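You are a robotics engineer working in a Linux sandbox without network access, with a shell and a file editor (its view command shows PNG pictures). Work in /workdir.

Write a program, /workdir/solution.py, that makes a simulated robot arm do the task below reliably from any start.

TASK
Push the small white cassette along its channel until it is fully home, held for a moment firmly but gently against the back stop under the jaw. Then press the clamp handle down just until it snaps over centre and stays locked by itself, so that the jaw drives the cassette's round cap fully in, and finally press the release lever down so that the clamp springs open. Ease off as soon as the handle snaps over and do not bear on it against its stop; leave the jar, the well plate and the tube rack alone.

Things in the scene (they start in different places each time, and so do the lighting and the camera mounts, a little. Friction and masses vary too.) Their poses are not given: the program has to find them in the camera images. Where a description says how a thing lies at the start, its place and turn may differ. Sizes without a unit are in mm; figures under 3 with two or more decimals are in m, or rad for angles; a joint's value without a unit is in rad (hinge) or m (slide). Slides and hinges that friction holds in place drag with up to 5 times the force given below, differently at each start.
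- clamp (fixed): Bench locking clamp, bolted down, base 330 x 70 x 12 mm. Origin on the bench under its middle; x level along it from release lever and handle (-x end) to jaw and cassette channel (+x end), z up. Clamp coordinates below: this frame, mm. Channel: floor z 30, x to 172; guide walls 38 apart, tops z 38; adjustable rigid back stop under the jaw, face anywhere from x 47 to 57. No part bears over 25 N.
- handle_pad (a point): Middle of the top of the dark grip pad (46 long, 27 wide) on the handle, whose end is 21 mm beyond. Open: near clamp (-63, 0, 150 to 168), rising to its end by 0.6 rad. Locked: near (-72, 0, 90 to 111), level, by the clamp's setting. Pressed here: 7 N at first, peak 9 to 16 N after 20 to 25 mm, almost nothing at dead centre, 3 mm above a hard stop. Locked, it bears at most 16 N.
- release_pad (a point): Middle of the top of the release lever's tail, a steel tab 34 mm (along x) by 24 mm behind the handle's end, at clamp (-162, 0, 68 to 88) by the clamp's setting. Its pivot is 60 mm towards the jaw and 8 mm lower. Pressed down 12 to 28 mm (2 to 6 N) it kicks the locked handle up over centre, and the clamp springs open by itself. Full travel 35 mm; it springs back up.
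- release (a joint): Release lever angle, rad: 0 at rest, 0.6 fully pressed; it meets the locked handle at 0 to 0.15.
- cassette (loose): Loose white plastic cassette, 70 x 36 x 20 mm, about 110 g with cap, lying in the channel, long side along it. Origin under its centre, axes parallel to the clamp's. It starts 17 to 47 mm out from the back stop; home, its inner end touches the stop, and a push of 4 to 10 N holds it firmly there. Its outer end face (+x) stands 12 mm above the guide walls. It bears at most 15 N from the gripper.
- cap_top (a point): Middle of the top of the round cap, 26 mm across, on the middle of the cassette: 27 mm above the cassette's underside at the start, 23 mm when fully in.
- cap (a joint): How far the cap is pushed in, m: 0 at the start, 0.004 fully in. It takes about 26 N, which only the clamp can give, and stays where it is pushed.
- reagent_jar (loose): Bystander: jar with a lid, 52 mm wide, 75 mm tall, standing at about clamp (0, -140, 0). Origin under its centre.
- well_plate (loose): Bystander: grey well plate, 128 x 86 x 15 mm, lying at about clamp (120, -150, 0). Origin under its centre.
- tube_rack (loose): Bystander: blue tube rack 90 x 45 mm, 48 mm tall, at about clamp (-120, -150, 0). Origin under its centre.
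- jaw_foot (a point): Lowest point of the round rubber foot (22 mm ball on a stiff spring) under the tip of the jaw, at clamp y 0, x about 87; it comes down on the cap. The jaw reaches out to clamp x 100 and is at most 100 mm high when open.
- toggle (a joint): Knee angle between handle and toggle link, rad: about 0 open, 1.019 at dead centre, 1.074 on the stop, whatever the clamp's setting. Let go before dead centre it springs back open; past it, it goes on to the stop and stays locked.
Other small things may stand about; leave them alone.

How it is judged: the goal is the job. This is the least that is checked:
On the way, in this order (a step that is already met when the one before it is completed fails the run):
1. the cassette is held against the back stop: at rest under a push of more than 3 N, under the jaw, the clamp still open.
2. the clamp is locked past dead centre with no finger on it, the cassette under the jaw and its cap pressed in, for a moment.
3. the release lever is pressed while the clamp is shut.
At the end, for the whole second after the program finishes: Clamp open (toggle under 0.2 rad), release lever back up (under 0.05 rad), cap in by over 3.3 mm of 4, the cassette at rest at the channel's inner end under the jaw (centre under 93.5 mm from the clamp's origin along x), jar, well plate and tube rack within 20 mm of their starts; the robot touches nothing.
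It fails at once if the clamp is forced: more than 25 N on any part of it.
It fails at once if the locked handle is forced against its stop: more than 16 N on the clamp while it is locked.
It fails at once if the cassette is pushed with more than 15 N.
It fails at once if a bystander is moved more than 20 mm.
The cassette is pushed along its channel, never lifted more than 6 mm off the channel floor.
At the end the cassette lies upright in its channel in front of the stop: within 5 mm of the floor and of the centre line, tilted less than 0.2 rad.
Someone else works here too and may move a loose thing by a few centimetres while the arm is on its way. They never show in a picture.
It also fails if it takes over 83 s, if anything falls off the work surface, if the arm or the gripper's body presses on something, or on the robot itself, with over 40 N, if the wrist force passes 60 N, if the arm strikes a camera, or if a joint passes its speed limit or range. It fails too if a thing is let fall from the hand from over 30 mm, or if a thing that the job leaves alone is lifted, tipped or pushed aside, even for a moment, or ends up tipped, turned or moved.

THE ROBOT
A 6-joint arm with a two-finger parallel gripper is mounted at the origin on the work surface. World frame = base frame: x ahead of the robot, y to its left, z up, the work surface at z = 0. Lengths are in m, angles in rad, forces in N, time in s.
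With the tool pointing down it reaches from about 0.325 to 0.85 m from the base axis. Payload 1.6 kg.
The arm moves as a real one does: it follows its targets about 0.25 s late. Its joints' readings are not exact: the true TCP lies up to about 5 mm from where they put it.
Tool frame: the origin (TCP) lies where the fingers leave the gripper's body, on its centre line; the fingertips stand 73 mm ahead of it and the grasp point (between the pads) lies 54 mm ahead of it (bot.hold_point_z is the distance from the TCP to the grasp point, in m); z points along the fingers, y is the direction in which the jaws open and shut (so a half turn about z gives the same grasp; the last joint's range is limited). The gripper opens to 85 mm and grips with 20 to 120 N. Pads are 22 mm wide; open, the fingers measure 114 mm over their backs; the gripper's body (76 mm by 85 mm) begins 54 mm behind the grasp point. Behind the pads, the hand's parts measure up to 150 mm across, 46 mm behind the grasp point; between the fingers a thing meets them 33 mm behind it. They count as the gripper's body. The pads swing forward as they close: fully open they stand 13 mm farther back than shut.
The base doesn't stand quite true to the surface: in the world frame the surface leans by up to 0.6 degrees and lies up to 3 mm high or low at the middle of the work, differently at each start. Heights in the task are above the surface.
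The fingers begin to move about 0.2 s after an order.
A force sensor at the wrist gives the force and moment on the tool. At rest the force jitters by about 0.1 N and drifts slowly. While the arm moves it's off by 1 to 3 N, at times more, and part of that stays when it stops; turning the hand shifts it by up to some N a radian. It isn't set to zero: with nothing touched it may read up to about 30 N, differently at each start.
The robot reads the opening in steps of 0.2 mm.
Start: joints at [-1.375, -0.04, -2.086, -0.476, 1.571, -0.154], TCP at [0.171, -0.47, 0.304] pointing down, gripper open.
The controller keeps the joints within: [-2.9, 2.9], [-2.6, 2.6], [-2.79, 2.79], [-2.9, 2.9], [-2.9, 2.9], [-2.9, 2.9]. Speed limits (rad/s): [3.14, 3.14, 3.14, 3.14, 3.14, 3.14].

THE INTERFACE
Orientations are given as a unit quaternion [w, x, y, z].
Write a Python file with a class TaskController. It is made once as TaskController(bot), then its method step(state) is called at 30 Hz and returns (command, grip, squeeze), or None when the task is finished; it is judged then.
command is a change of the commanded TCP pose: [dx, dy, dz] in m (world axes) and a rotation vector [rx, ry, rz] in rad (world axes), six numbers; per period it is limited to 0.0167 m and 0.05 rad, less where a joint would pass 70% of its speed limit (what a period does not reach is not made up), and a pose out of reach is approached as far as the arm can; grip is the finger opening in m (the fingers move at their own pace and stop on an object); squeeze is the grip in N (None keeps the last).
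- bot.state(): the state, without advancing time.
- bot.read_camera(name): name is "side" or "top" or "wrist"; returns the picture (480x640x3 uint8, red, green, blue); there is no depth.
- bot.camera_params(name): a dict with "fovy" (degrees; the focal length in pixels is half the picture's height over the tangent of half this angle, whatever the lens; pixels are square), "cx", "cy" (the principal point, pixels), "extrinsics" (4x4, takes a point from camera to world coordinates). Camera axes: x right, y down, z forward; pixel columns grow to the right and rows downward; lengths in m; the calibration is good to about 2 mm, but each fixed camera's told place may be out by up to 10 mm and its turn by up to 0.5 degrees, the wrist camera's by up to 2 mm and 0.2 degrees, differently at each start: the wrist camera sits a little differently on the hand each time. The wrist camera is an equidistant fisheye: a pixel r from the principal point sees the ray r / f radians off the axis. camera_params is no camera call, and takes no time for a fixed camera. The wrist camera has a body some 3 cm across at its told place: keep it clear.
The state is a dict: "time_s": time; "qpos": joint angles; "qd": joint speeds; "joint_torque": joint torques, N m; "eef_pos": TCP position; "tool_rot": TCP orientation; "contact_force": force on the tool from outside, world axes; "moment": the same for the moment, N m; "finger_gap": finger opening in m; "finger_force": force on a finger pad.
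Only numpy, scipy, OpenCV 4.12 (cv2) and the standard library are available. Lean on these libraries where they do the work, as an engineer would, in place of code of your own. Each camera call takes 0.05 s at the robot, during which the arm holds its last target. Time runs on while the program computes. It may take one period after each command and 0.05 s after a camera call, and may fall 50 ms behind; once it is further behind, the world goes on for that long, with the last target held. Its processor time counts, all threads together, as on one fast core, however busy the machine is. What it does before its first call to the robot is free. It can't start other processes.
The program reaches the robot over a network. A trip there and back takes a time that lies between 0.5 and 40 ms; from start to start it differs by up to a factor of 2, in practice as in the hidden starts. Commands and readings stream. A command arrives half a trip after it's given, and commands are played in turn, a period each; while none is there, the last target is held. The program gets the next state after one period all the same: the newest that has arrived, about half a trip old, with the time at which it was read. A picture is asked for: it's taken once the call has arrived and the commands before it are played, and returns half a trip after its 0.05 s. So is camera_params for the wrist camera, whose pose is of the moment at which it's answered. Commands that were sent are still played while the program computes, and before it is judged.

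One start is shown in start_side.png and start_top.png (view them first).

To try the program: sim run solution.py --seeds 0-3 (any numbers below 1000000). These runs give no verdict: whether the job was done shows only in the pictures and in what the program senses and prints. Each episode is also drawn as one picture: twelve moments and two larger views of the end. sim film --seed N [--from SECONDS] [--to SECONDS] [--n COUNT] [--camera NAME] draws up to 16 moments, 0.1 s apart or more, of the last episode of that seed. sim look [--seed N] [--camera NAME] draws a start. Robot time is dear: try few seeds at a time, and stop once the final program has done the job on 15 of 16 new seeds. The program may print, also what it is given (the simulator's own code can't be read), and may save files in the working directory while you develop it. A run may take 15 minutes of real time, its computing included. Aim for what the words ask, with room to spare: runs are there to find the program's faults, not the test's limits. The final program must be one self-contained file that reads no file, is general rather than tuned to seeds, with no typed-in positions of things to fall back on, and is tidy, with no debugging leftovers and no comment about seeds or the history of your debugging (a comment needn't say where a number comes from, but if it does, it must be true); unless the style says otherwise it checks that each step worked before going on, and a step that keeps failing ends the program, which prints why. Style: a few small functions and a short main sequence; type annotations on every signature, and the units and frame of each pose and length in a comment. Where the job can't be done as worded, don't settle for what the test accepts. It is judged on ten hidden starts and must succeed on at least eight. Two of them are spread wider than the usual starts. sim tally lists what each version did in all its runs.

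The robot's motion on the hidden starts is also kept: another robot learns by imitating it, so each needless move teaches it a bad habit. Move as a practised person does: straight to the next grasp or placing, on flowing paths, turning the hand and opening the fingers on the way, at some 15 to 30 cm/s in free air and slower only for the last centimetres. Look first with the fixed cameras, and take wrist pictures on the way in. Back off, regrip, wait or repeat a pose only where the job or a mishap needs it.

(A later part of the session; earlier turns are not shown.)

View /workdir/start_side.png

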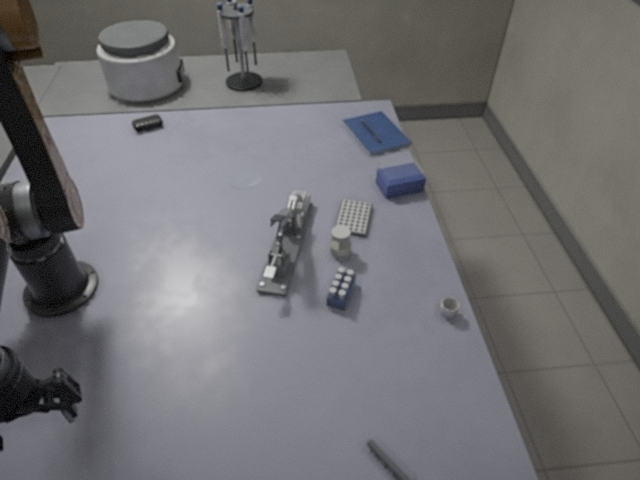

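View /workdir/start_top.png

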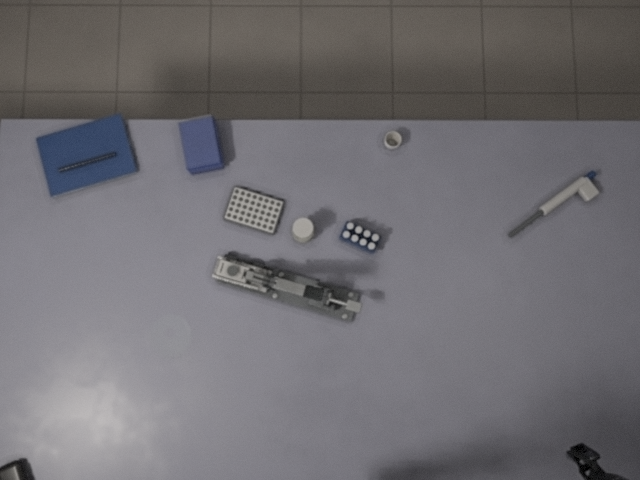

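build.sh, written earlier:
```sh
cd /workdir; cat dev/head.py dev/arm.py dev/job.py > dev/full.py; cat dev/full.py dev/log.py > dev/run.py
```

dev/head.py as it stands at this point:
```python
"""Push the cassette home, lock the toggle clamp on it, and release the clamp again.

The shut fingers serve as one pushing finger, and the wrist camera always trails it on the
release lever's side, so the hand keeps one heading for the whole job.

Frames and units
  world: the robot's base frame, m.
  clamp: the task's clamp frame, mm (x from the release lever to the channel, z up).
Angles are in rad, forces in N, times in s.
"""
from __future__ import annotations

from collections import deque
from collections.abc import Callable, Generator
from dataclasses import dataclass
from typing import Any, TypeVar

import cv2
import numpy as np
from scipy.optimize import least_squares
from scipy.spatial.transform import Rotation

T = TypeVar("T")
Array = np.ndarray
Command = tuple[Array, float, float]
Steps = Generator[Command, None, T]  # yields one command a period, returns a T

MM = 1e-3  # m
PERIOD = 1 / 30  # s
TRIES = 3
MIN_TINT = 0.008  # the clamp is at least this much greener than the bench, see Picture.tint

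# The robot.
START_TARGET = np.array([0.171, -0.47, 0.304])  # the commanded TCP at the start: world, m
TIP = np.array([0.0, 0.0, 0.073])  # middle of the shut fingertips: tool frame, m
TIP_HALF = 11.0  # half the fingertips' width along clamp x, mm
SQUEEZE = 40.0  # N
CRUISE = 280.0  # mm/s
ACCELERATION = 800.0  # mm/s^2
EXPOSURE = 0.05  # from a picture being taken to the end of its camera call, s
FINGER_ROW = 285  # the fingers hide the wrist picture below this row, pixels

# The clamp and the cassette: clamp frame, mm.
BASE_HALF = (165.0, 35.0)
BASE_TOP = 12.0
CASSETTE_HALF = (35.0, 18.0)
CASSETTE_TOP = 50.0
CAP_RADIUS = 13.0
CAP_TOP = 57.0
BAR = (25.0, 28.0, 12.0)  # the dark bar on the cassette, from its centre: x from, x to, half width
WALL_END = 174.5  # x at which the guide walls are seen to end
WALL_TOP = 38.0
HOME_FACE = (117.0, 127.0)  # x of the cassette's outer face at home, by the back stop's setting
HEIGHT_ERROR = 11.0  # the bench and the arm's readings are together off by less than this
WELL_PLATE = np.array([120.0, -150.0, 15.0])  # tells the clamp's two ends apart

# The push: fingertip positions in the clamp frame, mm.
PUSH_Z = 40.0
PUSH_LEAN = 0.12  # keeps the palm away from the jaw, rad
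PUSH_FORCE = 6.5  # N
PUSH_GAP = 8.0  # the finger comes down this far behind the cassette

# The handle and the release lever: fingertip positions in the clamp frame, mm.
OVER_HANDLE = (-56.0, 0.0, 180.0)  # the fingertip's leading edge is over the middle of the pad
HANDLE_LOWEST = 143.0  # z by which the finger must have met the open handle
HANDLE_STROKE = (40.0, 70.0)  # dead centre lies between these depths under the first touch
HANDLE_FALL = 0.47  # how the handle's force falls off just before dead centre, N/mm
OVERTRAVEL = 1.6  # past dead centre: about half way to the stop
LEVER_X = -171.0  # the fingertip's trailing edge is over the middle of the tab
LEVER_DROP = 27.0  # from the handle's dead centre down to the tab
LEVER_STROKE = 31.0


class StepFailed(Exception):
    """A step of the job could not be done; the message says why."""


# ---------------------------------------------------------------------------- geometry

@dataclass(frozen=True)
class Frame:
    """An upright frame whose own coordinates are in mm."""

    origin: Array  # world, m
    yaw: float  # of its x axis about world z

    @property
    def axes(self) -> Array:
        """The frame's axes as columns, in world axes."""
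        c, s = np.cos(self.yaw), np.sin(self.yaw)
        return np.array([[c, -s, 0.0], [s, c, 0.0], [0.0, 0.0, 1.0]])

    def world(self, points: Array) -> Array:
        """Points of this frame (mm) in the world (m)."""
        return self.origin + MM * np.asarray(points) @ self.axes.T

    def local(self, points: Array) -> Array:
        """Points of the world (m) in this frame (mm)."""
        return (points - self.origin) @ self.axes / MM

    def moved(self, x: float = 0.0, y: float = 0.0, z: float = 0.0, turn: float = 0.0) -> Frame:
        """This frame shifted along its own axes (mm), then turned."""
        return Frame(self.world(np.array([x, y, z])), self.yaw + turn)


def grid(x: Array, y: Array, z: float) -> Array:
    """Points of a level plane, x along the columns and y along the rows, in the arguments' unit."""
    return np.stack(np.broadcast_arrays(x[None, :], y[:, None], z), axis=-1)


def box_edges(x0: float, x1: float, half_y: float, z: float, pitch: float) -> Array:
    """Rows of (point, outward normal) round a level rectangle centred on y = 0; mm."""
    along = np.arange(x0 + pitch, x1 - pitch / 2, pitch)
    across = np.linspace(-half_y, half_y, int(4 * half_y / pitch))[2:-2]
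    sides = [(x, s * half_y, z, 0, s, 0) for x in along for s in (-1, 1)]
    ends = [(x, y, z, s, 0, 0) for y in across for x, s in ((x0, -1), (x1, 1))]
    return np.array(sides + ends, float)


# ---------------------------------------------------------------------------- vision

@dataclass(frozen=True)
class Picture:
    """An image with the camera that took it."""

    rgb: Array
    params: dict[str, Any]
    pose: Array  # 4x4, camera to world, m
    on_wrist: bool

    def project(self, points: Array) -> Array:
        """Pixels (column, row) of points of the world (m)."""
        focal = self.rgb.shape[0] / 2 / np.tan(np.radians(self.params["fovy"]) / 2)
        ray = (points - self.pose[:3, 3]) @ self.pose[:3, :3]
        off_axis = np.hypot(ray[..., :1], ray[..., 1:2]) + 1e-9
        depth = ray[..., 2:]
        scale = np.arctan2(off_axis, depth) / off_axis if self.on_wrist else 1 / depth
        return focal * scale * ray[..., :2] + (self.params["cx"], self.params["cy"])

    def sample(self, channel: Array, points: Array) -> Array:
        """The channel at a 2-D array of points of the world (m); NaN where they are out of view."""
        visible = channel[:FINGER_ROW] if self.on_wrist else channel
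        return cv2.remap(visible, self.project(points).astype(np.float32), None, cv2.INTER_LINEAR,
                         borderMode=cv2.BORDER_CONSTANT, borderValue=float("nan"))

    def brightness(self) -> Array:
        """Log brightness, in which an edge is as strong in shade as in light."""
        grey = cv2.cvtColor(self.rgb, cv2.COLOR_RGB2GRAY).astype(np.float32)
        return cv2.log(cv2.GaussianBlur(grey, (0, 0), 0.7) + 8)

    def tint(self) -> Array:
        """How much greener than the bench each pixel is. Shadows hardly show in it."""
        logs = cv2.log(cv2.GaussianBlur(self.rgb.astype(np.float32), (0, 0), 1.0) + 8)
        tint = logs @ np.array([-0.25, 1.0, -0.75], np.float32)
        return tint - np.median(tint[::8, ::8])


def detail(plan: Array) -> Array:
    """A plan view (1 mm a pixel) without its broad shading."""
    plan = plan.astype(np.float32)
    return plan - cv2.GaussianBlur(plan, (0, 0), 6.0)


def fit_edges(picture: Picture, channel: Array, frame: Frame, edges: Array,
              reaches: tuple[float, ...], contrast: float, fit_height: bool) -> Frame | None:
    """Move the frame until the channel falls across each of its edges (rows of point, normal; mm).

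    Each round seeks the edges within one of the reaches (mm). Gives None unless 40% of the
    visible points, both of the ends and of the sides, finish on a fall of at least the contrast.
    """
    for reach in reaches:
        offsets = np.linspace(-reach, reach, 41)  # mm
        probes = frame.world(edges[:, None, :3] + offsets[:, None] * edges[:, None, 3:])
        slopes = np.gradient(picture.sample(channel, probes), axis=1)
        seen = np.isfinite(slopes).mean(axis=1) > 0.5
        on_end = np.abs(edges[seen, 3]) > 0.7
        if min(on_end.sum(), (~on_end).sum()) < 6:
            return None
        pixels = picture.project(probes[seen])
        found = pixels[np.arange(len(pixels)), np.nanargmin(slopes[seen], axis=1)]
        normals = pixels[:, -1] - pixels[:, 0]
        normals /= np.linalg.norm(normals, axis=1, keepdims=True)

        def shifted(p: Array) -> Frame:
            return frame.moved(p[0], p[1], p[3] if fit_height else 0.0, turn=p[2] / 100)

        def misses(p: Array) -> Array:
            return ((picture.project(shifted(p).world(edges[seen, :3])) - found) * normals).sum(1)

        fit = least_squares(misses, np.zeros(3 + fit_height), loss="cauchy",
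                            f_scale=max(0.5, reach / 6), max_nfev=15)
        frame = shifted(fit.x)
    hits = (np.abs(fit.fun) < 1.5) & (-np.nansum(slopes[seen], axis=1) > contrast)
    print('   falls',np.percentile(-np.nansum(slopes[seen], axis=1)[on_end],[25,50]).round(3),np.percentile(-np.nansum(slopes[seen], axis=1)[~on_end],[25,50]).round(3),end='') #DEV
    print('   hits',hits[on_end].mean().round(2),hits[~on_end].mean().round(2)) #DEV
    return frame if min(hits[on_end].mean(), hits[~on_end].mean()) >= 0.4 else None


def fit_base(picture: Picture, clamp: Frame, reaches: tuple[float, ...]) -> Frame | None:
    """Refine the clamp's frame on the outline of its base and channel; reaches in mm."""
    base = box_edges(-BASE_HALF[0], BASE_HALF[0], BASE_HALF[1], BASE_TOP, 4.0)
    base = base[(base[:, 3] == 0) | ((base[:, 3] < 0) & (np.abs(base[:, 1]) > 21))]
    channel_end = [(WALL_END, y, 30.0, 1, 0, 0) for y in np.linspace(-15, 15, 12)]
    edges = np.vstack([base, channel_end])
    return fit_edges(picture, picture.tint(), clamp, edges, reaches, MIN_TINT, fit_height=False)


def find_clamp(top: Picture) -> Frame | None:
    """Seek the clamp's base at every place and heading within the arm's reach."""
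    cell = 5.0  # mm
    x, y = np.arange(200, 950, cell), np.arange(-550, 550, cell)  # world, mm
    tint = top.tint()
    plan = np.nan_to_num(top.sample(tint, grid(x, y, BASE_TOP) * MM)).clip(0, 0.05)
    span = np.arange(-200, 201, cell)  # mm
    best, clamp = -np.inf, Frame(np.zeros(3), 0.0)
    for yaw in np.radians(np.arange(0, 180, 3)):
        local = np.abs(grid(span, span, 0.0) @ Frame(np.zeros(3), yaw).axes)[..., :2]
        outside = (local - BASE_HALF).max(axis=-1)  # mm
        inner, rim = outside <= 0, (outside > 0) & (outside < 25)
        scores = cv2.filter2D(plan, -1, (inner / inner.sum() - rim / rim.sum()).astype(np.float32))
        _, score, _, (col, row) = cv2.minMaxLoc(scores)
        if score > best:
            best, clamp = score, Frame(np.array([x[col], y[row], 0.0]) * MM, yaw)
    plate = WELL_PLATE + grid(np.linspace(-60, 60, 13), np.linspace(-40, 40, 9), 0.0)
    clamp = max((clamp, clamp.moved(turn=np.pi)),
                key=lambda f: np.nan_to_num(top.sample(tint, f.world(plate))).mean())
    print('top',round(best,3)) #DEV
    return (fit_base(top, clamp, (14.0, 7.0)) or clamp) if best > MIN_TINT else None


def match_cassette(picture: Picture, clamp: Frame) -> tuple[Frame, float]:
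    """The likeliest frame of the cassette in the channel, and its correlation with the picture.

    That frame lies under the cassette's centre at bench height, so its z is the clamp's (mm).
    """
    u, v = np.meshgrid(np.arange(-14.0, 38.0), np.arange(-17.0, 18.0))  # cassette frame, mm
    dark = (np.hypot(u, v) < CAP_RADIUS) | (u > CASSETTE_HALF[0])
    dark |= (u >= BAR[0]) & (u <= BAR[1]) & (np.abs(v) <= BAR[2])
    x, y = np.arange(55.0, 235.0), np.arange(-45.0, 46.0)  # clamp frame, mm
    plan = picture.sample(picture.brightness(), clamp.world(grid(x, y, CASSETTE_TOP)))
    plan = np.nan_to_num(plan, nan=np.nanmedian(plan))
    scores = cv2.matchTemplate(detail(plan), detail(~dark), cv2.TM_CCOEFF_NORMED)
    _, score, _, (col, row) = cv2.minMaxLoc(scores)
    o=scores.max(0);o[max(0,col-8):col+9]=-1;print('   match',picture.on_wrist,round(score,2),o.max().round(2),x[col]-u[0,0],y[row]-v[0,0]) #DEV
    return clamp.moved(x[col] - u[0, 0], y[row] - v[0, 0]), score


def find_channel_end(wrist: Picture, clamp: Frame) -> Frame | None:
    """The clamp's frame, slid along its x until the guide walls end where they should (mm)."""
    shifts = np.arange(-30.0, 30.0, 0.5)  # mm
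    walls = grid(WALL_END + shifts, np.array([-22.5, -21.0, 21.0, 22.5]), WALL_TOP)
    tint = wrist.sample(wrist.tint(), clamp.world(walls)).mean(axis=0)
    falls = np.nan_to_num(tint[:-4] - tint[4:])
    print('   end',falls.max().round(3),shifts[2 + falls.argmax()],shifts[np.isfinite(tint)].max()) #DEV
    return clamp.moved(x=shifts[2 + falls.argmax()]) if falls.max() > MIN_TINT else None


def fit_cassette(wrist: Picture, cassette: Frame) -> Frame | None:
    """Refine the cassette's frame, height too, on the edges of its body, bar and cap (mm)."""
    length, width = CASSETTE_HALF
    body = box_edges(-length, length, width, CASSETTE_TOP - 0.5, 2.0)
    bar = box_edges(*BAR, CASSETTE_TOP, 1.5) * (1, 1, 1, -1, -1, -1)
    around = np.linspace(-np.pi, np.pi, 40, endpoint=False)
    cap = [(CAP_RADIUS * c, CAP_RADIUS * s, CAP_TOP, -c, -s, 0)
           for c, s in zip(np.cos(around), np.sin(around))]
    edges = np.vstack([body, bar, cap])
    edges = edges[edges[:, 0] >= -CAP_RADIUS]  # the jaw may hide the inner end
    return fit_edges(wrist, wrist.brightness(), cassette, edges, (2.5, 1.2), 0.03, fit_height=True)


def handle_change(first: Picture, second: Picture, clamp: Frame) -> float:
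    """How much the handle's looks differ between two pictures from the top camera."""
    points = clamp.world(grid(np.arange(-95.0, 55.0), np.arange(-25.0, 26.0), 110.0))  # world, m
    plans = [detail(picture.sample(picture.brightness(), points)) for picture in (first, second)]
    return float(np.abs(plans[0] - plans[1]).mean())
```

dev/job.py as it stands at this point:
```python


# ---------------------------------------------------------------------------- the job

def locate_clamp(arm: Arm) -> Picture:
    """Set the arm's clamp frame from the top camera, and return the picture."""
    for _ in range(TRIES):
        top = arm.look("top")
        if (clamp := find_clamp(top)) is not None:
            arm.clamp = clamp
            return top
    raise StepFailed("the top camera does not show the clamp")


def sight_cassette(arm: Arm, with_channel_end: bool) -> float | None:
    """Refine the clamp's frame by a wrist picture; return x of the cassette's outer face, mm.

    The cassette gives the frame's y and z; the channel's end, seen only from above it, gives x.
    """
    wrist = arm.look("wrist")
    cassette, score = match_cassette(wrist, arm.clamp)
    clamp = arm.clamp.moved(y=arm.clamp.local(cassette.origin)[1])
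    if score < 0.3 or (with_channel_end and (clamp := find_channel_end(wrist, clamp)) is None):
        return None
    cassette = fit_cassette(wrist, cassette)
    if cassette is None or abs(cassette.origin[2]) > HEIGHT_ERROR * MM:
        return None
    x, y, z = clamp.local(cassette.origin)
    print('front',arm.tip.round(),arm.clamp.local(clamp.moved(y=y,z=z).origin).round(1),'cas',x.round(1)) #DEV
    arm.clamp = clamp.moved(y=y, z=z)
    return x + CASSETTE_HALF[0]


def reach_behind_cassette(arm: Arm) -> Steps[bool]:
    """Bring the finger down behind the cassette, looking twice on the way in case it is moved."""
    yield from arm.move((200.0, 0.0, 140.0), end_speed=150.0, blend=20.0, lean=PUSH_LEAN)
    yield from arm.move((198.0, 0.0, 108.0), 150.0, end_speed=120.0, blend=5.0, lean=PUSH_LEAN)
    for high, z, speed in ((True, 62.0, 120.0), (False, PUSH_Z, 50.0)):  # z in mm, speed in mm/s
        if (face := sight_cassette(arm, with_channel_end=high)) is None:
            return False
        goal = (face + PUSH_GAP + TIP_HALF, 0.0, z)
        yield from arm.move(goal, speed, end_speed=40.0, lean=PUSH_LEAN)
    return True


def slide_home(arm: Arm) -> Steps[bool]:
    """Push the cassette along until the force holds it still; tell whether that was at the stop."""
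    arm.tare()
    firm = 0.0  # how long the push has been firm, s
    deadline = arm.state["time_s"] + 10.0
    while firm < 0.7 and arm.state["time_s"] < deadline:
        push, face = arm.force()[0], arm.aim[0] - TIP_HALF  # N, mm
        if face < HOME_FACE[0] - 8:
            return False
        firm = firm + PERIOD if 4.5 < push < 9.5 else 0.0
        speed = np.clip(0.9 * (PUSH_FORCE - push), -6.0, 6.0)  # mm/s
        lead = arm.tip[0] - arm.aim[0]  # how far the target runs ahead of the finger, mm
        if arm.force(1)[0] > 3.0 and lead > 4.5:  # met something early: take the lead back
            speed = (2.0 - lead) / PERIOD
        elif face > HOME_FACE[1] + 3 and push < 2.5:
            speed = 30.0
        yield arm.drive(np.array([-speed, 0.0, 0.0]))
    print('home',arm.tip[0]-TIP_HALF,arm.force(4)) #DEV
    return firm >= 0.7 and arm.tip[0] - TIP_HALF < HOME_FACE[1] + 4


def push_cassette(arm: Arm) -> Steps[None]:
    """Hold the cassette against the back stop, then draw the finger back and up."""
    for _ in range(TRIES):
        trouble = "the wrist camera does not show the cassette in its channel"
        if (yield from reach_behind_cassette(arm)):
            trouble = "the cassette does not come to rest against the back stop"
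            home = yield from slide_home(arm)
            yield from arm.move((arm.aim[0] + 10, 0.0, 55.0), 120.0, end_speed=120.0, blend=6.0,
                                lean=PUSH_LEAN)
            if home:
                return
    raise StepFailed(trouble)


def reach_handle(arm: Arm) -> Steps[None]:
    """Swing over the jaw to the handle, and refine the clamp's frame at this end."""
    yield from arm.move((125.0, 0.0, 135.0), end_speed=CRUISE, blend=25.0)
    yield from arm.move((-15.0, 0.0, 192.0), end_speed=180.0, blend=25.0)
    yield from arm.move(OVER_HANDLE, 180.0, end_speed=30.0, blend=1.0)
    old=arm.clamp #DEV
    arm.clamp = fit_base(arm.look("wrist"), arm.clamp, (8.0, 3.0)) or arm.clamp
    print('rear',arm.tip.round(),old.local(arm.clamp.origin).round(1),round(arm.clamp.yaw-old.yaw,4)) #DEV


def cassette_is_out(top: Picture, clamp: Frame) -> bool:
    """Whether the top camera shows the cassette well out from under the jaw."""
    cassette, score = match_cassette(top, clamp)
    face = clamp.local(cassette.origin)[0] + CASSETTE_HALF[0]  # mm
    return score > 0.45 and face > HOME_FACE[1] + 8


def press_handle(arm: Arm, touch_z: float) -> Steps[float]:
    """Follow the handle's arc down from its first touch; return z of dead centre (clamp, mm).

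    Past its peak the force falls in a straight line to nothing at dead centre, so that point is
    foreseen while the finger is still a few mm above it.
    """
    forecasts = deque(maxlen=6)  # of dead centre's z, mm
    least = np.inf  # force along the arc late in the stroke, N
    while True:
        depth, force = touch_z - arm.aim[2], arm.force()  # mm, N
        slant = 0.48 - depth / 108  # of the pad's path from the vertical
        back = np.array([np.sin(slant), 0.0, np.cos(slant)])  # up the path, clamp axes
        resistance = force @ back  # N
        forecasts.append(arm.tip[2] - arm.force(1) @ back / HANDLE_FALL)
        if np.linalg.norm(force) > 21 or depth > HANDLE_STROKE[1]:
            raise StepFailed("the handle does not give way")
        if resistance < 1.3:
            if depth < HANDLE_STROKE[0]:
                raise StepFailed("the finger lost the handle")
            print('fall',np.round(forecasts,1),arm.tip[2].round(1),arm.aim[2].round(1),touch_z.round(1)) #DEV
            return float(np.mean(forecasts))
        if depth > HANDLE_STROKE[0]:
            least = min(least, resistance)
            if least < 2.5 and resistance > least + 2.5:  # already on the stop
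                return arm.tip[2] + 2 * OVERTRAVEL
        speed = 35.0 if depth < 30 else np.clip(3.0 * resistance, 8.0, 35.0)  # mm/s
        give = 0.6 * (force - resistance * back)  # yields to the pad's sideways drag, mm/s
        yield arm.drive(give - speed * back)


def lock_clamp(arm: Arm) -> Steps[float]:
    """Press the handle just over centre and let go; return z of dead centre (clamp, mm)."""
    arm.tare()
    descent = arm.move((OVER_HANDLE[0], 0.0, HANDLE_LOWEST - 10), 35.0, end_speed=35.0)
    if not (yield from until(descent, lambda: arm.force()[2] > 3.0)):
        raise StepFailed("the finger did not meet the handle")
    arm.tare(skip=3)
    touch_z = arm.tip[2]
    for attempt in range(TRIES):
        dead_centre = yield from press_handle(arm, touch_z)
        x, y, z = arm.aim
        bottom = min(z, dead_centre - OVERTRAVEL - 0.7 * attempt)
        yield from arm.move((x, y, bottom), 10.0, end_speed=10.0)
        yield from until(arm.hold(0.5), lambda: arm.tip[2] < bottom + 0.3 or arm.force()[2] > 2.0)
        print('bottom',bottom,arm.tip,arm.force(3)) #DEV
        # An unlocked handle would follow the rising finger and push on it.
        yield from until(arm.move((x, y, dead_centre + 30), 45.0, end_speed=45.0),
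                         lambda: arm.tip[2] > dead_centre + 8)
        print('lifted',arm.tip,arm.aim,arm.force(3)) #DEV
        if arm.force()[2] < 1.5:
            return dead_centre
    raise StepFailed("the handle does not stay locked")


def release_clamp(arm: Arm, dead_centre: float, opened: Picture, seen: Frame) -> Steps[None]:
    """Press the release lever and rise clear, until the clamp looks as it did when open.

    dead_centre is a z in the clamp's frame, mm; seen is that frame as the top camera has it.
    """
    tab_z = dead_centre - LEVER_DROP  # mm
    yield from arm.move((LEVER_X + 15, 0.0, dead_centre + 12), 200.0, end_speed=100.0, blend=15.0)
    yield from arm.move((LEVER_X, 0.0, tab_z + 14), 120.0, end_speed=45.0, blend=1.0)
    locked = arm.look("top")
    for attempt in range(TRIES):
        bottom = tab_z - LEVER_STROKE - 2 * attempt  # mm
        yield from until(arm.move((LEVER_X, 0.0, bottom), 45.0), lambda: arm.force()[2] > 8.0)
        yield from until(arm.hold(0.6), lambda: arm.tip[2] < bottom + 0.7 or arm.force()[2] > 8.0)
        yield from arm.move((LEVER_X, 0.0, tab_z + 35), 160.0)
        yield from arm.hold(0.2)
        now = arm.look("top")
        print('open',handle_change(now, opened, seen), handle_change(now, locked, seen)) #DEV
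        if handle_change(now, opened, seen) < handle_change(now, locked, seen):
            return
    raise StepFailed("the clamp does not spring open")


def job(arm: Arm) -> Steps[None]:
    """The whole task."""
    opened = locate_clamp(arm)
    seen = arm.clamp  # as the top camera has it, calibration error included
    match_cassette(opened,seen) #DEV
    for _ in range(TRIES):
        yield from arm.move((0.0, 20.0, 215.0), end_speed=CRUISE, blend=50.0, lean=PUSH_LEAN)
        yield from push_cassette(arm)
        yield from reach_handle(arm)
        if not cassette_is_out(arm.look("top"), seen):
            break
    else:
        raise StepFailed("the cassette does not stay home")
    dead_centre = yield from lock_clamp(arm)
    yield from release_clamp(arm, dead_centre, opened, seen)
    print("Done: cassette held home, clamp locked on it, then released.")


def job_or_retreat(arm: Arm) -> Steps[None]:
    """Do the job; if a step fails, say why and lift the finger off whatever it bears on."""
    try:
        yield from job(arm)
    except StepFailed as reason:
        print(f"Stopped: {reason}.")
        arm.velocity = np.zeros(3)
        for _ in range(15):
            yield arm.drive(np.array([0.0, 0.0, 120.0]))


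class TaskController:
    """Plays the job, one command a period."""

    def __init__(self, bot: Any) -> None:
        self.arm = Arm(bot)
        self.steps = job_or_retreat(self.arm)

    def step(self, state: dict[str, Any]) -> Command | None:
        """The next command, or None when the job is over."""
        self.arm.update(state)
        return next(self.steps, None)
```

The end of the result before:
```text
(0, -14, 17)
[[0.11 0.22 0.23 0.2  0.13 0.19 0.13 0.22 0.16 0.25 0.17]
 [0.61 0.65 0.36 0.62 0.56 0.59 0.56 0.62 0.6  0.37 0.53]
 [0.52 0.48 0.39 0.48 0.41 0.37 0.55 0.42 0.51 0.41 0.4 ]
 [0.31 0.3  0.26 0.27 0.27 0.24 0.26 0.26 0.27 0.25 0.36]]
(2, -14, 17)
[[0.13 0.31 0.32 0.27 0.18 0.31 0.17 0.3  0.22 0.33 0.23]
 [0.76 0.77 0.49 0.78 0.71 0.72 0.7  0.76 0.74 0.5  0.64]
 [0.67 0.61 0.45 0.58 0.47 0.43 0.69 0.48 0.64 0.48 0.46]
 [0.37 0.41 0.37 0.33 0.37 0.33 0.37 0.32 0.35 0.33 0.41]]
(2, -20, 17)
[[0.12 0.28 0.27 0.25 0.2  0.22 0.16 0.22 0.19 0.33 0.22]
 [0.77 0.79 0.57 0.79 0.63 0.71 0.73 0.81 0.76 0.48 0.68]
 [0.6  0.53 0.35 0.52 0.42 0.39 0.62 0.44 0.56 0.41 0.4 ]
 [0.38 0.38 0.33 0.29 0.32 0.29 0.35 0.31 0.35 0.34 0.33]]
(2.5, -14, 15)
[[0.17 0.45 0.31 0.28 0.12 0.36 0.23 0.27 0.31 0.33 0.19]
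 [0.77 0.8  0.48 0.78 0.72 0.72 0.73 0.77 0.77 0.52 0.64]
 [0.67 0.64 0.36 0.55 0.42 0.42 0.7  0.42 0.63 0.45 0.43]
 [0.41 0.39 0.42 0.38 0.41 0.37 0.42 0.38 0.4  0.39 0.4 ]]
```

```bash
cd /workdir; python3 - <<'E'
s=open('dev/head.py').read()
s=s.replace("def match_cassette(picture: Picture, clamp: Frame) -> tuple[Frame, float]:","def match_cassette(picture: Picture, clamp: Frame, reach: float) -> tuple[Frame, float]:")
s=s.replace('''    That frame lies under the cassette's centre at bench height, so its z is the clamp's (mm).''','''    It is sought up to reach (mm) either side of the centre line. Its frame lies under its centre
    at bench height, so that its z is the clamp's (mm).''')
s=s.replace("np.arange(-45.0, 46.0)","np.arange(-17.0 - reach, 18.0 + reach)").replace("PUSH_FORCE = 6.5","PUSH_FORCE = 6.2")
open('dev/head.py','w').write(s)
s=open('dev/job.py').read()
s=s.replace("match_cassette(wrist, arm.clamp)","match_cassette(wrist, arm.clamp, 28.0)").replace("match_cassette(top, clamp)","match_cassette(top, clamp, 5.0)").replace("match_cassette(opened,seen)","match_cassette(opened,seen,5.)")
s=s.replace("np.clip(3.0 * resistance, 8.0, 35.0)","np.clip(2.5 * resistance, 7.0, 35.0)").replace("deque(maxlen=6)","deque(maxlen=5)")
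open('dev/job.py','w').write(s)
E
sh dev/build.sh; grep -v '#DEV' dev/full.py > solution.py; awk 'length>100{print FNR": too long"}' solution.py; cat solution.py
```

```text
"""Push the cassette home, lock the toggle clamp on it, and release the clamp again.

The shut fingers serve as one pushing finger, and the wrist camera always trails it on the
release lever's side, so the hand keeps one heading for the whole job.

Frames and units
  world: the robot's base frame, m.
  clamp: the task's clamp frame, mm (x from the release lever to the channel, z up).
Angles are in rad, forces in N, times in s.
"""
from __future__ import annotations

from collections import deque
from collections.abc import Callable, Generator
from dataclasses import dataclass
from typing import Any, TypeVar

import cv2
import numpy as np
from scipy.optimize import least_squares
from scipy.spatial.transform import Rotation

T = TypeVar("T")
Array = np.ndarray
Command = tuple[Array, float, float]
Steps = Generator[Command, None, T]  # yields one command a period, returns a T

MM = 1e-3  # m
PERIOD = 1 / 30  # s
TRIES = 3
MIN_TINT = 0.008  # the clamp is at least this much greener than the bench, see Picture.tint

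# The robot.
START_TARGET = np.array([0.171, -0.47, 0.304])  # the commanded TCP at the start: world, m
TIP = np.array([0.0, 0.0, 0.073])  # middle of the shut fingertips: tool frame, m
TIP_HALF = 11.0  # half the fingertips' width along clamp x, mm
SQUEEZE = 40.0  # N
CRUISE = 280.0  # mm/s
ACCELERATION = 800.0  # mm/s^2
EXPOSURE = 0.05  # from a picture being taken to the end of its camera call, s
FINGER_ROW = 285  # the fingers hide the wrist picture below this row, pixels

# The clamp and the cassette: clamp frame, mm.
BASE_HALF = (165.0, 35.0)
BASE_TOP = 12.0
CASSETTE_HALF = (35.0, 18.0)
CASSETTE_TOP = 50.0
CAP_RADIUS = 13.0
CAP_TOP = 57.0
BAR = (25.0, 28.0, 12.0)  # the dark bar on the cassette, from its centre: x from, x to, half width
WALL_END = 174.5  # x at which the guide walls are seen to end
WALL_TOP = 38.0
HOME_FACE = (117.0, 127.0)  # x of the cassette's outer face at home, by the back stop's setting
HEIGHT_ERROR = 11.0  # the bench and the arm's readings are together off by less than this
WELL_PLATE = np.array([120.0, -150.0, 15.0])  # tells the clamp's two ends apart

# The push: fingertip positions in the clamp frame, mm.
PUSH_Z = 40.0
PUSH_LEAN = 0.12  # keeps the palm away from the jaw, rad
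PUSH_FORCE = 6.2  # N
PUSH_GAP = 8.0  # the finger comes down this far behind the cassette

# The handle and the release lever: fingertip positions in the clamp frame, mm.
OVER_HANDLE = (-56.0, 0.0, 180.0)  # the fingertip's leading edge is over the middle of the pad
HANDLE_LOWEST = 143.0  # z by which the finger must have met the open handle
HANDLE_STROKE = (40.0, 70.0)  # dead centre lies between these depths under the first touch
HANDLE_FALL = 0.47  # how the handle's force falls off just before dead centre, N/mm
OVERTRAVEL = 1.6  # past dead centre: about half way to the stop
LEVER_X = -171.0  # the fingertip's trailing edge is over the middle of the tab
LEVER_DROP = 27.0  # from the handle's dead centre down to the tab
LEVER_STROKE = 31.0


class StepFailed(Exception):
    """A step of the job could not be done; the message says why."""


# ---------------------------------------------------------------------------- geometry

@dataclass(frozen=True)
class Frame:
    """An upright frame whose own coordinates are in mm."""

    origin: Array  # world, m
    yaw: float  # of its x axis about world z

    @property
    def axes(self) -> Array:
        """The frame's axes as columns, in world axes."""
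        c, s = np.cos(self.yaw), np.sin(self.yaw)
        return np.array([[c, -s, 0.0], [s, c, 0.0], [0.0, 0.0, 1.0]])

    def world(self, points: Array) -> Array:
        """Points of this frame (mm) in the world (m)."""
        return self.origin + MM * np.asarray(points) @ self.axes.T

    def local(self, points: Array) -> Array:
        """Points of the world (m) in this frame (mm)."""
        return (points - self.origin) @ self.axes / MM

    def moved(self, x: float = 0.0, y: float = 0.0, z: float = 0.0, turn: float = 0.0) -> Frame:
        """This frame shifted along its own axes (mm), then turned."""
        return Frame(self.world(np.array([x, y, z])), self.yaw + turn)


def grid(x: Array, y: Array, z: float) -> Array:
    """Points of a level plane, x along the columns and y along the rows, in the arguments' unit."""
    return np.stack(np.broadcast_arrays(x[None, :], y[:, None], z), axis=-1)


def box_edges(x0: float, x1: float, half_y: float, z: float, pitch: float) -> Array:
    """Rows of (point, outward normal) round a level rectangle centred on y = 0; mm."""
    along = np.arange(x0 + pitch, x1 - pitch / 2, pitch)
    across = np.linspace(-half_y, half_y, int(4 * half_y / pitch))[2:-2]
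    sides = [(x, s * half_y, z, 0, s, 0) for x in along for s in (-1, 1)]
    ends = [(x, y, z, s, 0, 0) for y in across for x, s in ((x0, -1), (x1, 1))]
    return np.array(sides + ends, float)


# ---------------------------------------------------------------------------- vision

@dataclass(frozen=True)
class Picture:
    """An image with the camera that took it."""

    rgb: Array
    params: dict[str, Any]
    pose: Array  # 4x4, camera to world, m
    on_wrist: bool

    def project(self, points: Array) -> Array:
        """Pixels (column, row) of points of the world (m)."""
        focal = self.rgb.shape[0] / 2 / np.tan(np.radians(self.params["fovy"]) / 2)
        ray = (points - self.pose[:3, 3]) @ self.pose[:3, :3]
        off_axis = np.hypot(ray[..., :1], ray[..., 1:2]) + 1e-9
        depth = ray[..., 2:]
        scale = np.arctan2(off_axis, depth) / off_axis if self.on_wrist else 1 / depth
        return focal * scale * ray[..., :2] + (self.params["cx"], self.params["cy"])

    def sample(self, channel: Array, points: Array) -> Array:
        """The channel at a 2-D array of points of the world (m); NaN where they are out of view."""
        visible = channel[:FINGER_ROW] if self.on_wrist else channel
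        return cv2.remap(visible, self.project(points).astype(np.float32), None, cv2.INTER_LINEAR,
                         borderMode=cv2.BORDER_CONSTANT, borderValue=float("nan"))

    def brightness(self) -> Array:
        """Log brightness, in which an edge is as strong in shade as in light."""
        grey = cv2.cvtColor(self.rgb, cv2.COLOR_RGB2GRAY).astype(np.float32)
        return cv2.log(cv2.GaussianBlur(grey, (0, 0), 0.7) + 8)

    def tint(self) -> Array:
        """How much greener than the bench each pixel is. Shadows hardly show in it."""
        logs = cv2.log(cv2.GaussianBlur(self.rgb.astype(np.float32), (0, 0), 1.0) + 8)
        tint = logs @ np.array([-0.25, 1.0, -0.75], np.float32)
        return tint - np.median(tint[::8, ::8])


def detail(plan: Array) -> Array:
    """A plan view (1 mm a pixel) without its broad shading."""
    plan = plan.astype(np.float32)
    return plan - cv2.GaussianBlur(plan, (0, 0), 6.0)


def fit_edges(picture: Picture, channel: Array, frame: Frame, edges: Array,
              reaches: tuple[float, ...], contrast: float, fit_height: bool) -> Frame | None:
    """Move the frame until the channel falls across each of its edges (rows of point, normal; mm).

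    Each round seeks the edges within one of the reaches (mm). Gives None unless 40% of the
    visible points, both of the ends and of the sides, finish on a fall of at least the contrast.
    """
    for reach in reaches:
        offsets = np.linspace(-reach, reach, 41)  # mm
        probes = frame.world(edges[:, None, :3] + offsets[:, None] * edges[:, None, 3:])
        slopes = np.gradient(picture.sample(channel, probes), axis=1)
        seen = np.isfinite(slopes).mean(axis=1) > 0.5
        on_end = np.abs(edges[seen, 3]) > 0.7
        if min(on_end.sum(), (~on_end).sum()) < 6:
            return None
        pixels = picture.project(probes[seen])
        found = pixels[np.arange(len(pixels)), np.nanargmin(slopes[seen], axis=1)]
        normals = pixels[:, -1] - pixels[:, 0]
        normals /= np.linalg.norm(normals, axis=1, keepdims=True)

        def shifted(p: Array) -> Frame:
            return frame.moved(p[0], p[1], p[3] if fit_height else 0.0, turn=p[2] / 100)

        def misses(p: Array) -> Array:
            return ((picture.project(shifted(p).world(edges[seen, :3])) - found) * normals).sum(1)

        fit = least_squares(misses, np.zeros(3 + fit_height), loss="cauchy",
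                            f_scale=max(0.5, reach / 6), max_nfev=15)
        frame = shifted(fit.x)
    hits = (np.abs(fit.fun) < 1.5) & (-np.nansum(slopes[seen], axis=1) > contrast)
    return frame if min(hits[on_end].mean(), hits[~on_end].mean()) >= 0.4 else None


def fit_base(picture: Picture, clamp: Frame, reaches: tuple[float, ...]) -> Frame | None:
    """Refine the clamp's frame on the outline of its base and channel; reaches in mm."""
    base = box_edges(-BASE_HALF[0], BASE_HALF[0], BASE_HALF[1], BASE_TOP, 4.0)
    base = base[(base[:, 3] == 0) | ((base[:, 3] < 0) & (np.abs(base[:, 1]) > 21))]
    channel_end = [(WALL_END, y, 30.0, 1, 0, 0) for y in np.linspace(-15, 15, 12)]
    edges = np.vstack([base, channel_end])
    return fit_edges(picture, picture.tint(), clamp, edges, reaches, MIN_TINT, fit_height=False)


def find_clamp(top: Picture) -> Frame | None:
    """Seek the clamp's base at every place and heading within the arm's reach."""
    cell = 5.0  # mm
    x, y = np.arange(200, 950, cell), np.arange(-550, 550, cell)  # world, mm
    tint = top.tint()
    plan = np.nan_to_num(top.sample(tint, grid(x, y, BASE_TOP) * MM)).clip(0, 0.05)
    span = np.arange(-200, 201, cell)  # mm
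    best, clamp = -np.inf, Frame(np.zeros(3), 0.0)
    for yaw in np.radians(np.arange(0, 180, 3)):
        local = np.abs(grid(span, span, 0.0) @ Frame(np.zeros(3), yaw).axes)[..., :2]
        outside = (local - BASE_HALF).max(axis=-1)  # mm
        inner, rim = outside <= 0, (outside > 0) & (outside < 25)
        scores = cv2.filter2D(plan, -1, (inner / inner.sum() - rim / rim.sum()).astype(np.float32))
        _, score, _, (col, row) = cv2.minMaxLoc(scores)
        if score > best:
            best, clamp = score, Frame(np.array([x[col], y[row], 0.0]) * MM, yaw)
    plate = WELL_PLATE + grid(np.linspace(-60, 60, 13), np.linspace(-40, 40, 9), 0.0)
    clamp = max((clamp, clamp.moved(turn=np.pi)),
                key=lambda f: np.nan_to_num(top.sample(tint, f.world(plate))).mean())
    return (fit_base(top, clamp, (14.0, 7.0)) or clamp) if best > MIN_TINT else None


def match_cassette(picture: Picture, clamp: Frame, reach: float) -> tuple[Frame, float]:
    """The likeliest frame of the cassette in the channel, and its correlation with the picture.

    It is sought up to reach (mm) either side of the centre line. Its frame lies under its centre
    at bench height, so that its z is the clamp's (mm).
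    """
    u, v = np.meshgrid(np.arange(-14.0, 38.0), np.arange(-17.0, 18.0))  # cassette frame, mm
    dark = (np.hypot(u, v) < CAP_RADIUS) | (u > CASSETTE_HALF[0])
    dark |= (u >= BAR[0]) & (u <= BAR[1]) & (np.abs(v) <= BAR[2])
    x, y = np.arange(55.0, 235.0), np.arange(-17.0 - reach, 18.0 + reach)  # clamp frame, mm
    plan = picture.sample(picture.brightness(), clamp.world(grid(x, y, CASSETTE_TOP)))
    plan = np.nan_to_num(plan, nan=np.nanmedian(plan))
    scores = cv2.matchTemplate(detail(plan), detail(~dark), cv2.TM_CCOEFF_NORMED)
    _, score, _, (col, row) = cv2.minMaxLoc(scores)
    return clamp.moved(x[col] - u[0, 0], y[row] - v[0, 0]), score


def find_channel_end(wrist: Picture, clamp: Frame) -> Frame | None:
    """The clamp's frame, slid along its x until the guide walls end where they should (mm)."""
    shifts = np.arange(-30.0, 30.0, 0.5)  # mm
    walls = grid(WALL_END + shifts, np.array([-22.5, -21.0, 21.0, 22.5]), WALL_TOP)
    tint = wrist.sample(wrist.tint(), clamp.world(walls)).mean(axis=0)
    falls = np.nan_to_num(tint[:-4] - tint[4:])
    return clamp.moved(x=shifts[2 + falls.argmax()]) if falls.max() > MIN_TINT else None


def fit_cassette(wrist: Picture, cassette: Frame) -> Frame | None:
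    """Refine the cassette's frame, height too, on the edges of its body, bar and cap (mm)."""
    length, width = CASSETTE_HALF
    body = box_edges(-length, length, width, CASSETTE_TOP - 0.5, 2.0)
    bar = box_edges(*BAR, CASSETTE_TOP, 1.5) * (1, 1, 1, -1, -1, -1)
    around = np.linspace(-np.pi, np.pi, 40, endpoint=False)
    cap = [(CAP_RADIUS * c, CAP_RADIUS * s, CAP_TOP, -c, -s, 0)
           for c, s in zip(np.cos(around), np.sin(around))]
    edges = np.vstack([body, bar, cap])
    edges = edges[edges[:, 0] >= -CAP_RADIUS]  # the jaw may hide the inner end
    return fit_edges(wrist, wrist.brightness(), cassette, edges, (2.5, 1.2), 0.03, fit_height=True)


def handle_change(first: Picture, second: Picture, clamp: Frame) -> float:
    """How much the handle's looks differ between two pictures from the top camera."""
    points = clamp.world(grid(np.arange(-95.0, 55.0), np.arange(-25.0, 26.0), 110.0))  # world, m
    plans = [detail(picture.sample(picture.brightness(), points)) for picture in (first, second)]
    return float(np.abs(plans[0] - plans[1]).mean())


# ---------------------------------------------------------------------------- the arm

class Arm:
    """Steers the fingertip in the clamp's frame (mm) and reads the robot's senses."""

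    def __init__(self, bot: Any) -> None:
        self.bot = bot
        self.state = bot.state()
        self.history = deque([self.state], maxlen=30)
        self.cameras = {name: bot.camera_params(name) for name in ("top", "wrist")}
        # The wrist camera's pose in the tool frame, m; taken while the arm stands still.
        self.mount = np.linalg.inv(tool_pose(self.state)) @ self.cameras["wrist"]["extrinsics"]
        self.clamp = Frame(np.zeros(3), 0.0)  # replaced once the clamp has been seen
        self.rotation = Rotation.from_matrix(tool_pose(self.state)[:3, :3])  # commanded, world
        self.target = START_TARGET + self.rotation.apply(TIP)  # commanded fingertip: world, m
        self.velocity = np.zeros(3)  # of the target: clamp axes, mm/s
        self.force_zero = np.zeros(3)  # world axes, N

    def update(self, state: dict[str, Any]) -> None:
        """Take in a state, if it is newer than the last."""
        if state["time_s"] > self.state["time_s"]:
            self.state = state
            self.history.append(state)

    @property
    def aim(self) -> Array:
        """Where the fingertip is commanded to be: clamp frame, mm."""
        return self.clamp.local(self.target)

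    @property
    def tip(self) -> Array:
        """Where the fingertip is: clamp frame, mm."""
        return self.clamp.local(tool_pose(self.state)[:3] @ np.append(TIP, 1.0))

    def sensed(self, periods: int, skip: int = 0) -> Array:
        """Median wrist force over some periods, ending skip periods ago: world axes, N."""
        forces = [state["contact_force"] for state in reversed(self.history)]
        return np.median(forces[skip:skip + periods], axis=0)

    def tare(self, skip: int = 0) -> None:
        """Take as zero the force up to skip periods ago, when nothing was touched."""
        self.force_zero = self.sensed(12, skip)

    def force(self, periods: int = 3) -> Array:
        """Force on the fingers from outside, by default without lone spikes: clamp axes, N."""
        return (self.sensed(periods) - self.force_zero) @ self.clamp.axes

    def look(self, name: str) -> Picture:
        """Take a picture; a wrist picture gets the pose that the moving hand had at the time."""
        rgb, params = self.bot.read_camera(name), self.cameras[name]
        if name != "wrist":
            return Picture(rgb, params, params["extrinsics"], False)
        self.update(self.bot.state())
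        before, after = self.history[-2], self.history[-1]
        back = min(1.0, EXPOSURE / (after["time_s"] - before["time_s"]))
        pose = back * tool_pose(before) + (1 - back) * tool_pose(after)
        return Picture(rgb, params, pose @ self.mount, True)

    def drive(self, velocity: Array, turn: Array | None = None) -> Command:
        """One period at a fingertip velocity (clamp axes, mm/s), turning about the tip (world)."""
        turn = np.zeros(3) if turn is None else turn
        tcp = self.target - self.rotation.apply(TIP)  # world, m
        self.velocity = np.asarray(velocity, float)
        self.target = self.clamp.world(self.aim + self.velocity * PERIOD)
        self.rotation = Rotation.from_rotvec(turn) * self.rotation
        return np.append(self.target - self.rotation.apply(TIP) - tcp, turn), 0.0, SQUEEZE

    def move(self, goal: tuple[float, float, float], speed: float = CRUISE, end_speed: float = 0.0,
             blend: float = 0.0, lean: float = 0.0) -> Steps[None]:
        """Flow towards a goal (clamp frame, mm) until within blend (mm) of it; speeds in mm/s.

        On the way the hand turns to its working heading, its body leaning towards clamp +x.
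        """
        upright = Rotation.from_matrix(self.clamp.axes * (-1, 1, -1))
        attitude = upright * Rotation.from_rotvec([0.0, lean, 0.0])
        while (left := np.linalg.norm(goal - self.aim)) > max(blend, 0.3):
            pace = min(speed, np.sqrt(end_speed**2 + ACCELERATION * (left - blend)))
            velocity = self.velocity + capped((goal - self.aim) / left * pace - self.velocity,
                                              ACCELERATION * PERIOD)
            step = np.linalg.norm(velocity) * PERIOD  # mm
            if step >= left:
                velocity = (goal - self.aim) / PERIOD
            turn = (attitude * self.rotation.inv()).as_rotvec() * min(1.0, step / (left - blend))
            yield self.drive(velocity, capped(turn, 0.02))

    def hold(self, seconds: float) -> Steps[None]:
        """Keep the target still."""
        for _ in range(round(seconds / PERIOD)):
            yield self.drive(np.zeros(3))


def tool_pose(state: dict[str, Any]) -> Array:
    """4x4 pose of the TCP in the world, m."""
    pose = np.eye(4)
    pose[:3, :3] = Rotation.from_quat(state["tool_rot"], scalar_first=True).as_matrix()
    pose[:3, 3] = state["eef_pos"]
    return pose


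def capped(vector: Array, limit: float) -> Array:
    """The vector, shortened to the limit if it is longer."""
    return vector * min(1.0, limit / (np.linalg.norm(vector) + 1e-12))


def until(steps: Steps[None], done: Callable[[], bool]) -> Steps[bool]:
    """Play the steps until done() holds; tell whether it came to hold."""
    for command in steps:
        yield command
        if done():
            return True
    return False


# ---------------------------------------------------------------------------- the job

def locate_clamp(arm: Arm) -> Picture:
    """Set the arm's clamp frame from the top camera, and return the picture."""
    for _ in range(TRIES):
        top = arm.look("top")
        if (clamp := find_clamp(top)) is not None:
            arm.clamp = clamp
            return top
    raise StepFailed("the top camera does not show the clamp")


def sight_cassette(arm: Arm, with_channel_end: bool) -> float | None:
    """Refine the clamp's frame by a wrist picture; return x of the cassette's outer face, mm.

    The cassette gives the frame's y and z; the channel's end, seen only from above it, gives x.
    """
    wrist = arm.look("wrist")
    cassette, score = match_cassette(wrist, arm.clamp, 28.0)
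    clamp = arm.clamp.moved(y=arm.clamp.local(cassette.origin)[1])
    if score < 0.3 or (with_channel_end and (clamp := find_channel_end(wrist, clamp)) is None):
        return None
    cassette = fit_cassette(wrist, cassette)
    if cassette is None or abs(cassette.origin[2]) > HEIGHT_ERROR * MM:
        return None
    x, y, z = clamp.local(cassette.origin)
    arm.clamp = clamp.moved(y=y, z=z)
    return x + CASSETTE_HALF[0]


def reach_behind_cassette(arm: Arm) -> Steps[bool]:
    """Bring the finger down behind the cassette, looking twice on the way in case it is moved."""
    yield from arm.move((200.0, 0.0, 140.0), end_speed=150.0, blend=20.0, lean=PUSH_LEAN)
    yield from arm.move((198.0, 0.0, 108.0), 150.0, end_speed=120.0, blend=5.0, lean=PUSH_LEAN)
    for high, z, speed in ((True, 62.0, 120.0), (False, PUSH_Z, 50.0)):  # z in mm, speed in mm/s
        if (face := sight_cassette(arm, with_channel_end=high)) is None:
            return False
        goal = (face + PUSH_GAP + TIP_HALF, 0.0, z)
        yield from arm.move(goal, speed, end_speed=40.0, lean=PUSH_LEAN)
    return True


def slide_home(arm: Arm) -> Steps[bool]:
    """Push the cassette along until the force holds it still; tell whether that was at the stop."""
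    arm.tare()
    firm = 0.0  # how long the push has been firm, s
    deadline = arm.state["time_s"] + 10.0
    while firm < 0.7 and arm.state["time_s"] < deadline:
        push, face = arm.force()[0], arm.aim[0] - TIP_HALF  # N, mm
        if face < HOME_FACE[0] - 8:
            return False
        firm = firm + PERIOD if 4.5 < push < 9.5 else 0.0
        speed = np.clip(0.9 * (PUSH_FORCE - push), -6.0, 6.0)  # mm/s
        lead = arm.tip[0] - arm.aim[0]  # how far the target runs ahead of the finger, mm
        if arm.force(1)[0] > 3.0 and lead > 4.5:  # met something early: take the lead back
            speed = (2.0 - lead) / PERIOD
        elif face > HOME_FACE[1] + 3 and push < 2.5:
            speed = 30.0
        yield arm.drive(np.array([-speed, 0.0, 0.0]))
    return firm >= 0.7 and arm.tip[0] - TIP_HALF < HOME_FACE[1] + 4


def push_cassette(arm: Arm) -> Steps[None]:
    """Hold the cassette against the back stop, then draw the finger back and up."""
    for _ in range(TRIES):
        trouble = "the wrist camera does not show the cassette in its channel"
        if (yield from reach_behind_cassette(arm)):
            trouble = "the cassette does not come to rest against the back stop"
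            home = yield from slide_home(arm)
            yield from arm.move((arm.aim[0] + 10, 0.0, 55.0), 120.0, end_speed=120.0, blend=6.0,
                                lean=PUSH_LEAN)
            if home:
                return
    raise StepFailed(trouble)


def reach_handle(arm: Arm) -> Steps[None]:
    """Swing over the jaw to the handle, and refine the clamp's frame at this end."""
    yield from arm.move((125.0, 0.0, 135.0), end_speed=CRUISE, blend=25.0)
    yield from arm.move((-15.0, 0.0, 192.0), end_speed=180.0, blend=25.0)
    yield from arm.move(OVER_HANDLE, 180.0, end_speed=30.0, blend=1.0)
    arm.clamp = fit_base(arm.look("wrist"), arm.clamp, (8.0, 3.0)) or arm.clamp


def cassette_is_out(top: Picture, clamp: Frame) -> bool:
    """Whether the top camera shows the cassette well out from under the jaw."""
    cassette, score = match_cassette(top, clamp, 5.0)
    face = clamp.local(cassette.origin)[0] + CASSETTE_HALF[0]  # mm
    return score > 0.45 and face > HOME_FACE[1] + 8


def press_handle(arm: Arm, touch_z: float) -> Steps[float]:
    """Follow the handle's arc down from its first touch; return z of dead centre (clamp, mm).

    Past its peak the force falls in a straight line to nothing at dead centre, so that point is
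    foreseen while the finger is still a few mm above it.
    """
    forecasts = deque(maxlen=5)  # of dead centre's z, mm
    least = np.inf  # force along the arc late in the stroke, N
    while True:
        depth, force = touch_z - arm.aim[2], arm.force()  # mm, N
        slant = 0.48 - depth / 108  # of the pad's path from the vertical
        back = np.array([np.sin(slant), 0.0, np.cos(slant)])  # up the path, clamp axes
        resistance = force @ back  # N
        forecasts.append(arm.tip[2] - arm.force(1) @ back / HANDLE_FALL)
        if np.linalg.norm(force) > 21 or depth > HANDLE_STROKE[1]:
            raise StepFailed("the handle does not give way")
        if resistance < 1.3:
            if depth < HANDLE_STROKE[0]:
                raise StepFailed("the finger lost the handle")
            return float(np.mean(forecasts))
        if depth > HANDLE_STROKE[0]:
            least = min(least, resistance)
            if least < 2.5 and resistance > least + 2.5:  # already on the stop
                return arm.tip[2] + 2 * OVERTRAVEL
        speed = 35.0 if depth < 30 else np.clip(2.5 * resistance, 7.0, 35.0)  # mm/s
        give = 0.6 * (force - resistance * back)  # yields to the pad's sideways drag, mm/s
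        yield arm.drive(give - speed * back)


def lock_clamp(arm: Arm) -> Steps[float]:
    """Press the handle just over centre and let go; return z of dead centre (clamp, mm)."""
    arm.tare()
    descent = arm.move((OVER_HANDLE[0], 0.0, HANDLE_LOWEST - 10), 35.0, end_speed=35.0)
    if not (yield from until(descent, lambda: arm.force()[2] > 3.0)):
        raise StepFailed("the finger did not meet the handle")
    arm.tare(skip=3)
    touch_z = arm.tip[2]
    for attempt in range(TRIES):
        dead_centre = yield from press_handle(arm, touch_z)
        x, y, z = arm.aim
        bottom = min(z, dead_centre - OVERTRAVEL - 0.7 * attempt)
        yield from arm.move((x, y, bottom), 10.0, end_speed=10.0)
        yield from until(arm.hold(0.5), lambda: arm.tip[2] < bottom + 0.3 or arm.force()[2] > 2.0)
        # An unlocked handle would follow the rising finger and push on it.
        yield from until(arm.move((x, y, dead_centre + 30), 45.0, end_speed=45.0),
                         lambda: arm.tip[2] > dead_centre + 8)
        if arm.force()[2] < 1.5:
            return dead_centre
    raise StepFailed("the handle does not stay locked")


def release_clamp(arm: Arm, dead_centre: float, opened: Picture, seen: Frame) -> Steps[None]:
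    """Press the release lever and rise clear, until the clamp looks as it did when open.

    dead_centre is a z in the clamp's frame, mm; seen is that frame as the top camera has it.
    """
    tab_z = dead_centre - LEVER_DROP  # mm
    yield from arm.move((LEVER_X + 15, 0.0, dead_centre + 12), 200.0, end_speed=100.0, blend=15.0)
    yield from arm.move((LEVER_X, 0.0, tab_z + 14), 120.0, end_speed=45.0, blend=1.0)
    locked = arm.look("top")
    for attempt in range(TRIES):
        bottom = tab_z - LEVER_STROKE - 2 * attempt  # mm
        yield from until(arm.move((LEVER_X, 0.0, bottom), 45.0), lambda: arm.force()[2] > 8.0)
        yield from until(arm.hold(0.6), lambda: arm.tip[2] < bottom + 0.7 or arm.force()[2] > 8.0)
        yield from arm.move((LEVER_X, 0.0, tab_z + 35), 160.0)
        yield from arm.hold(0.2)
        now = arm.look("top")
        if handle_change(now, opened, seen) < handle_change(now, locked, seen):
            return
    raise StepFailed("the clamp does not spring open")


def job(arm: Arm) -> Steps[None]:
    """The whole task."""
    opened = locate_clamp(arm)
    seen = arm.clamp  # as the top camera has it, calibration error included
    for _ in range(TRIES):
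        yield from arm.move((0.0, 20.0, 215.0), end_speed=CRUISE, blend=50.0, lean=PUSH_LEAN)
        yield from push_cassette(arm)
        yield from reach_handle(arm)
        if not cassette_is_out(arm.look("top"), seen):
            break
    else:
        raise StepFailed("the cassette does not stay home")
    dead_centre = yield from lock_clamp(arm)
    yield from release_clamp(arm, dead_centre, opened, seen)
    print("Done: cassette held home, clamp locked on it, then released.")


def job_or_retreat(arm: Arm) -> Steps[None]:
    """Do the job; if a step fails, say why and lift the finger off whatever it bears on."""
    try:
        yield from job(arm)
    except StepFailed as reason:
        print(f"Stopped: {reason}.")
        arm.velocity = np.zeros(3)
        for _ in range(15):
            yield arm.drive(np.array([0.0, 0.0, 120.0]))


class TaskController:
    """Plays the job, one command a period."""

    def __init__(self, bot: Any) -> None:
        self.arm = Arm(bot)
        self.steps = job_or_retreat(self.arm)

    def step(self, state: dict[str, Any]) -> Command | None:
        """The next command, or None when the job is over."""
        self.arm.update(state)
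        return next(self.steps, None)
```

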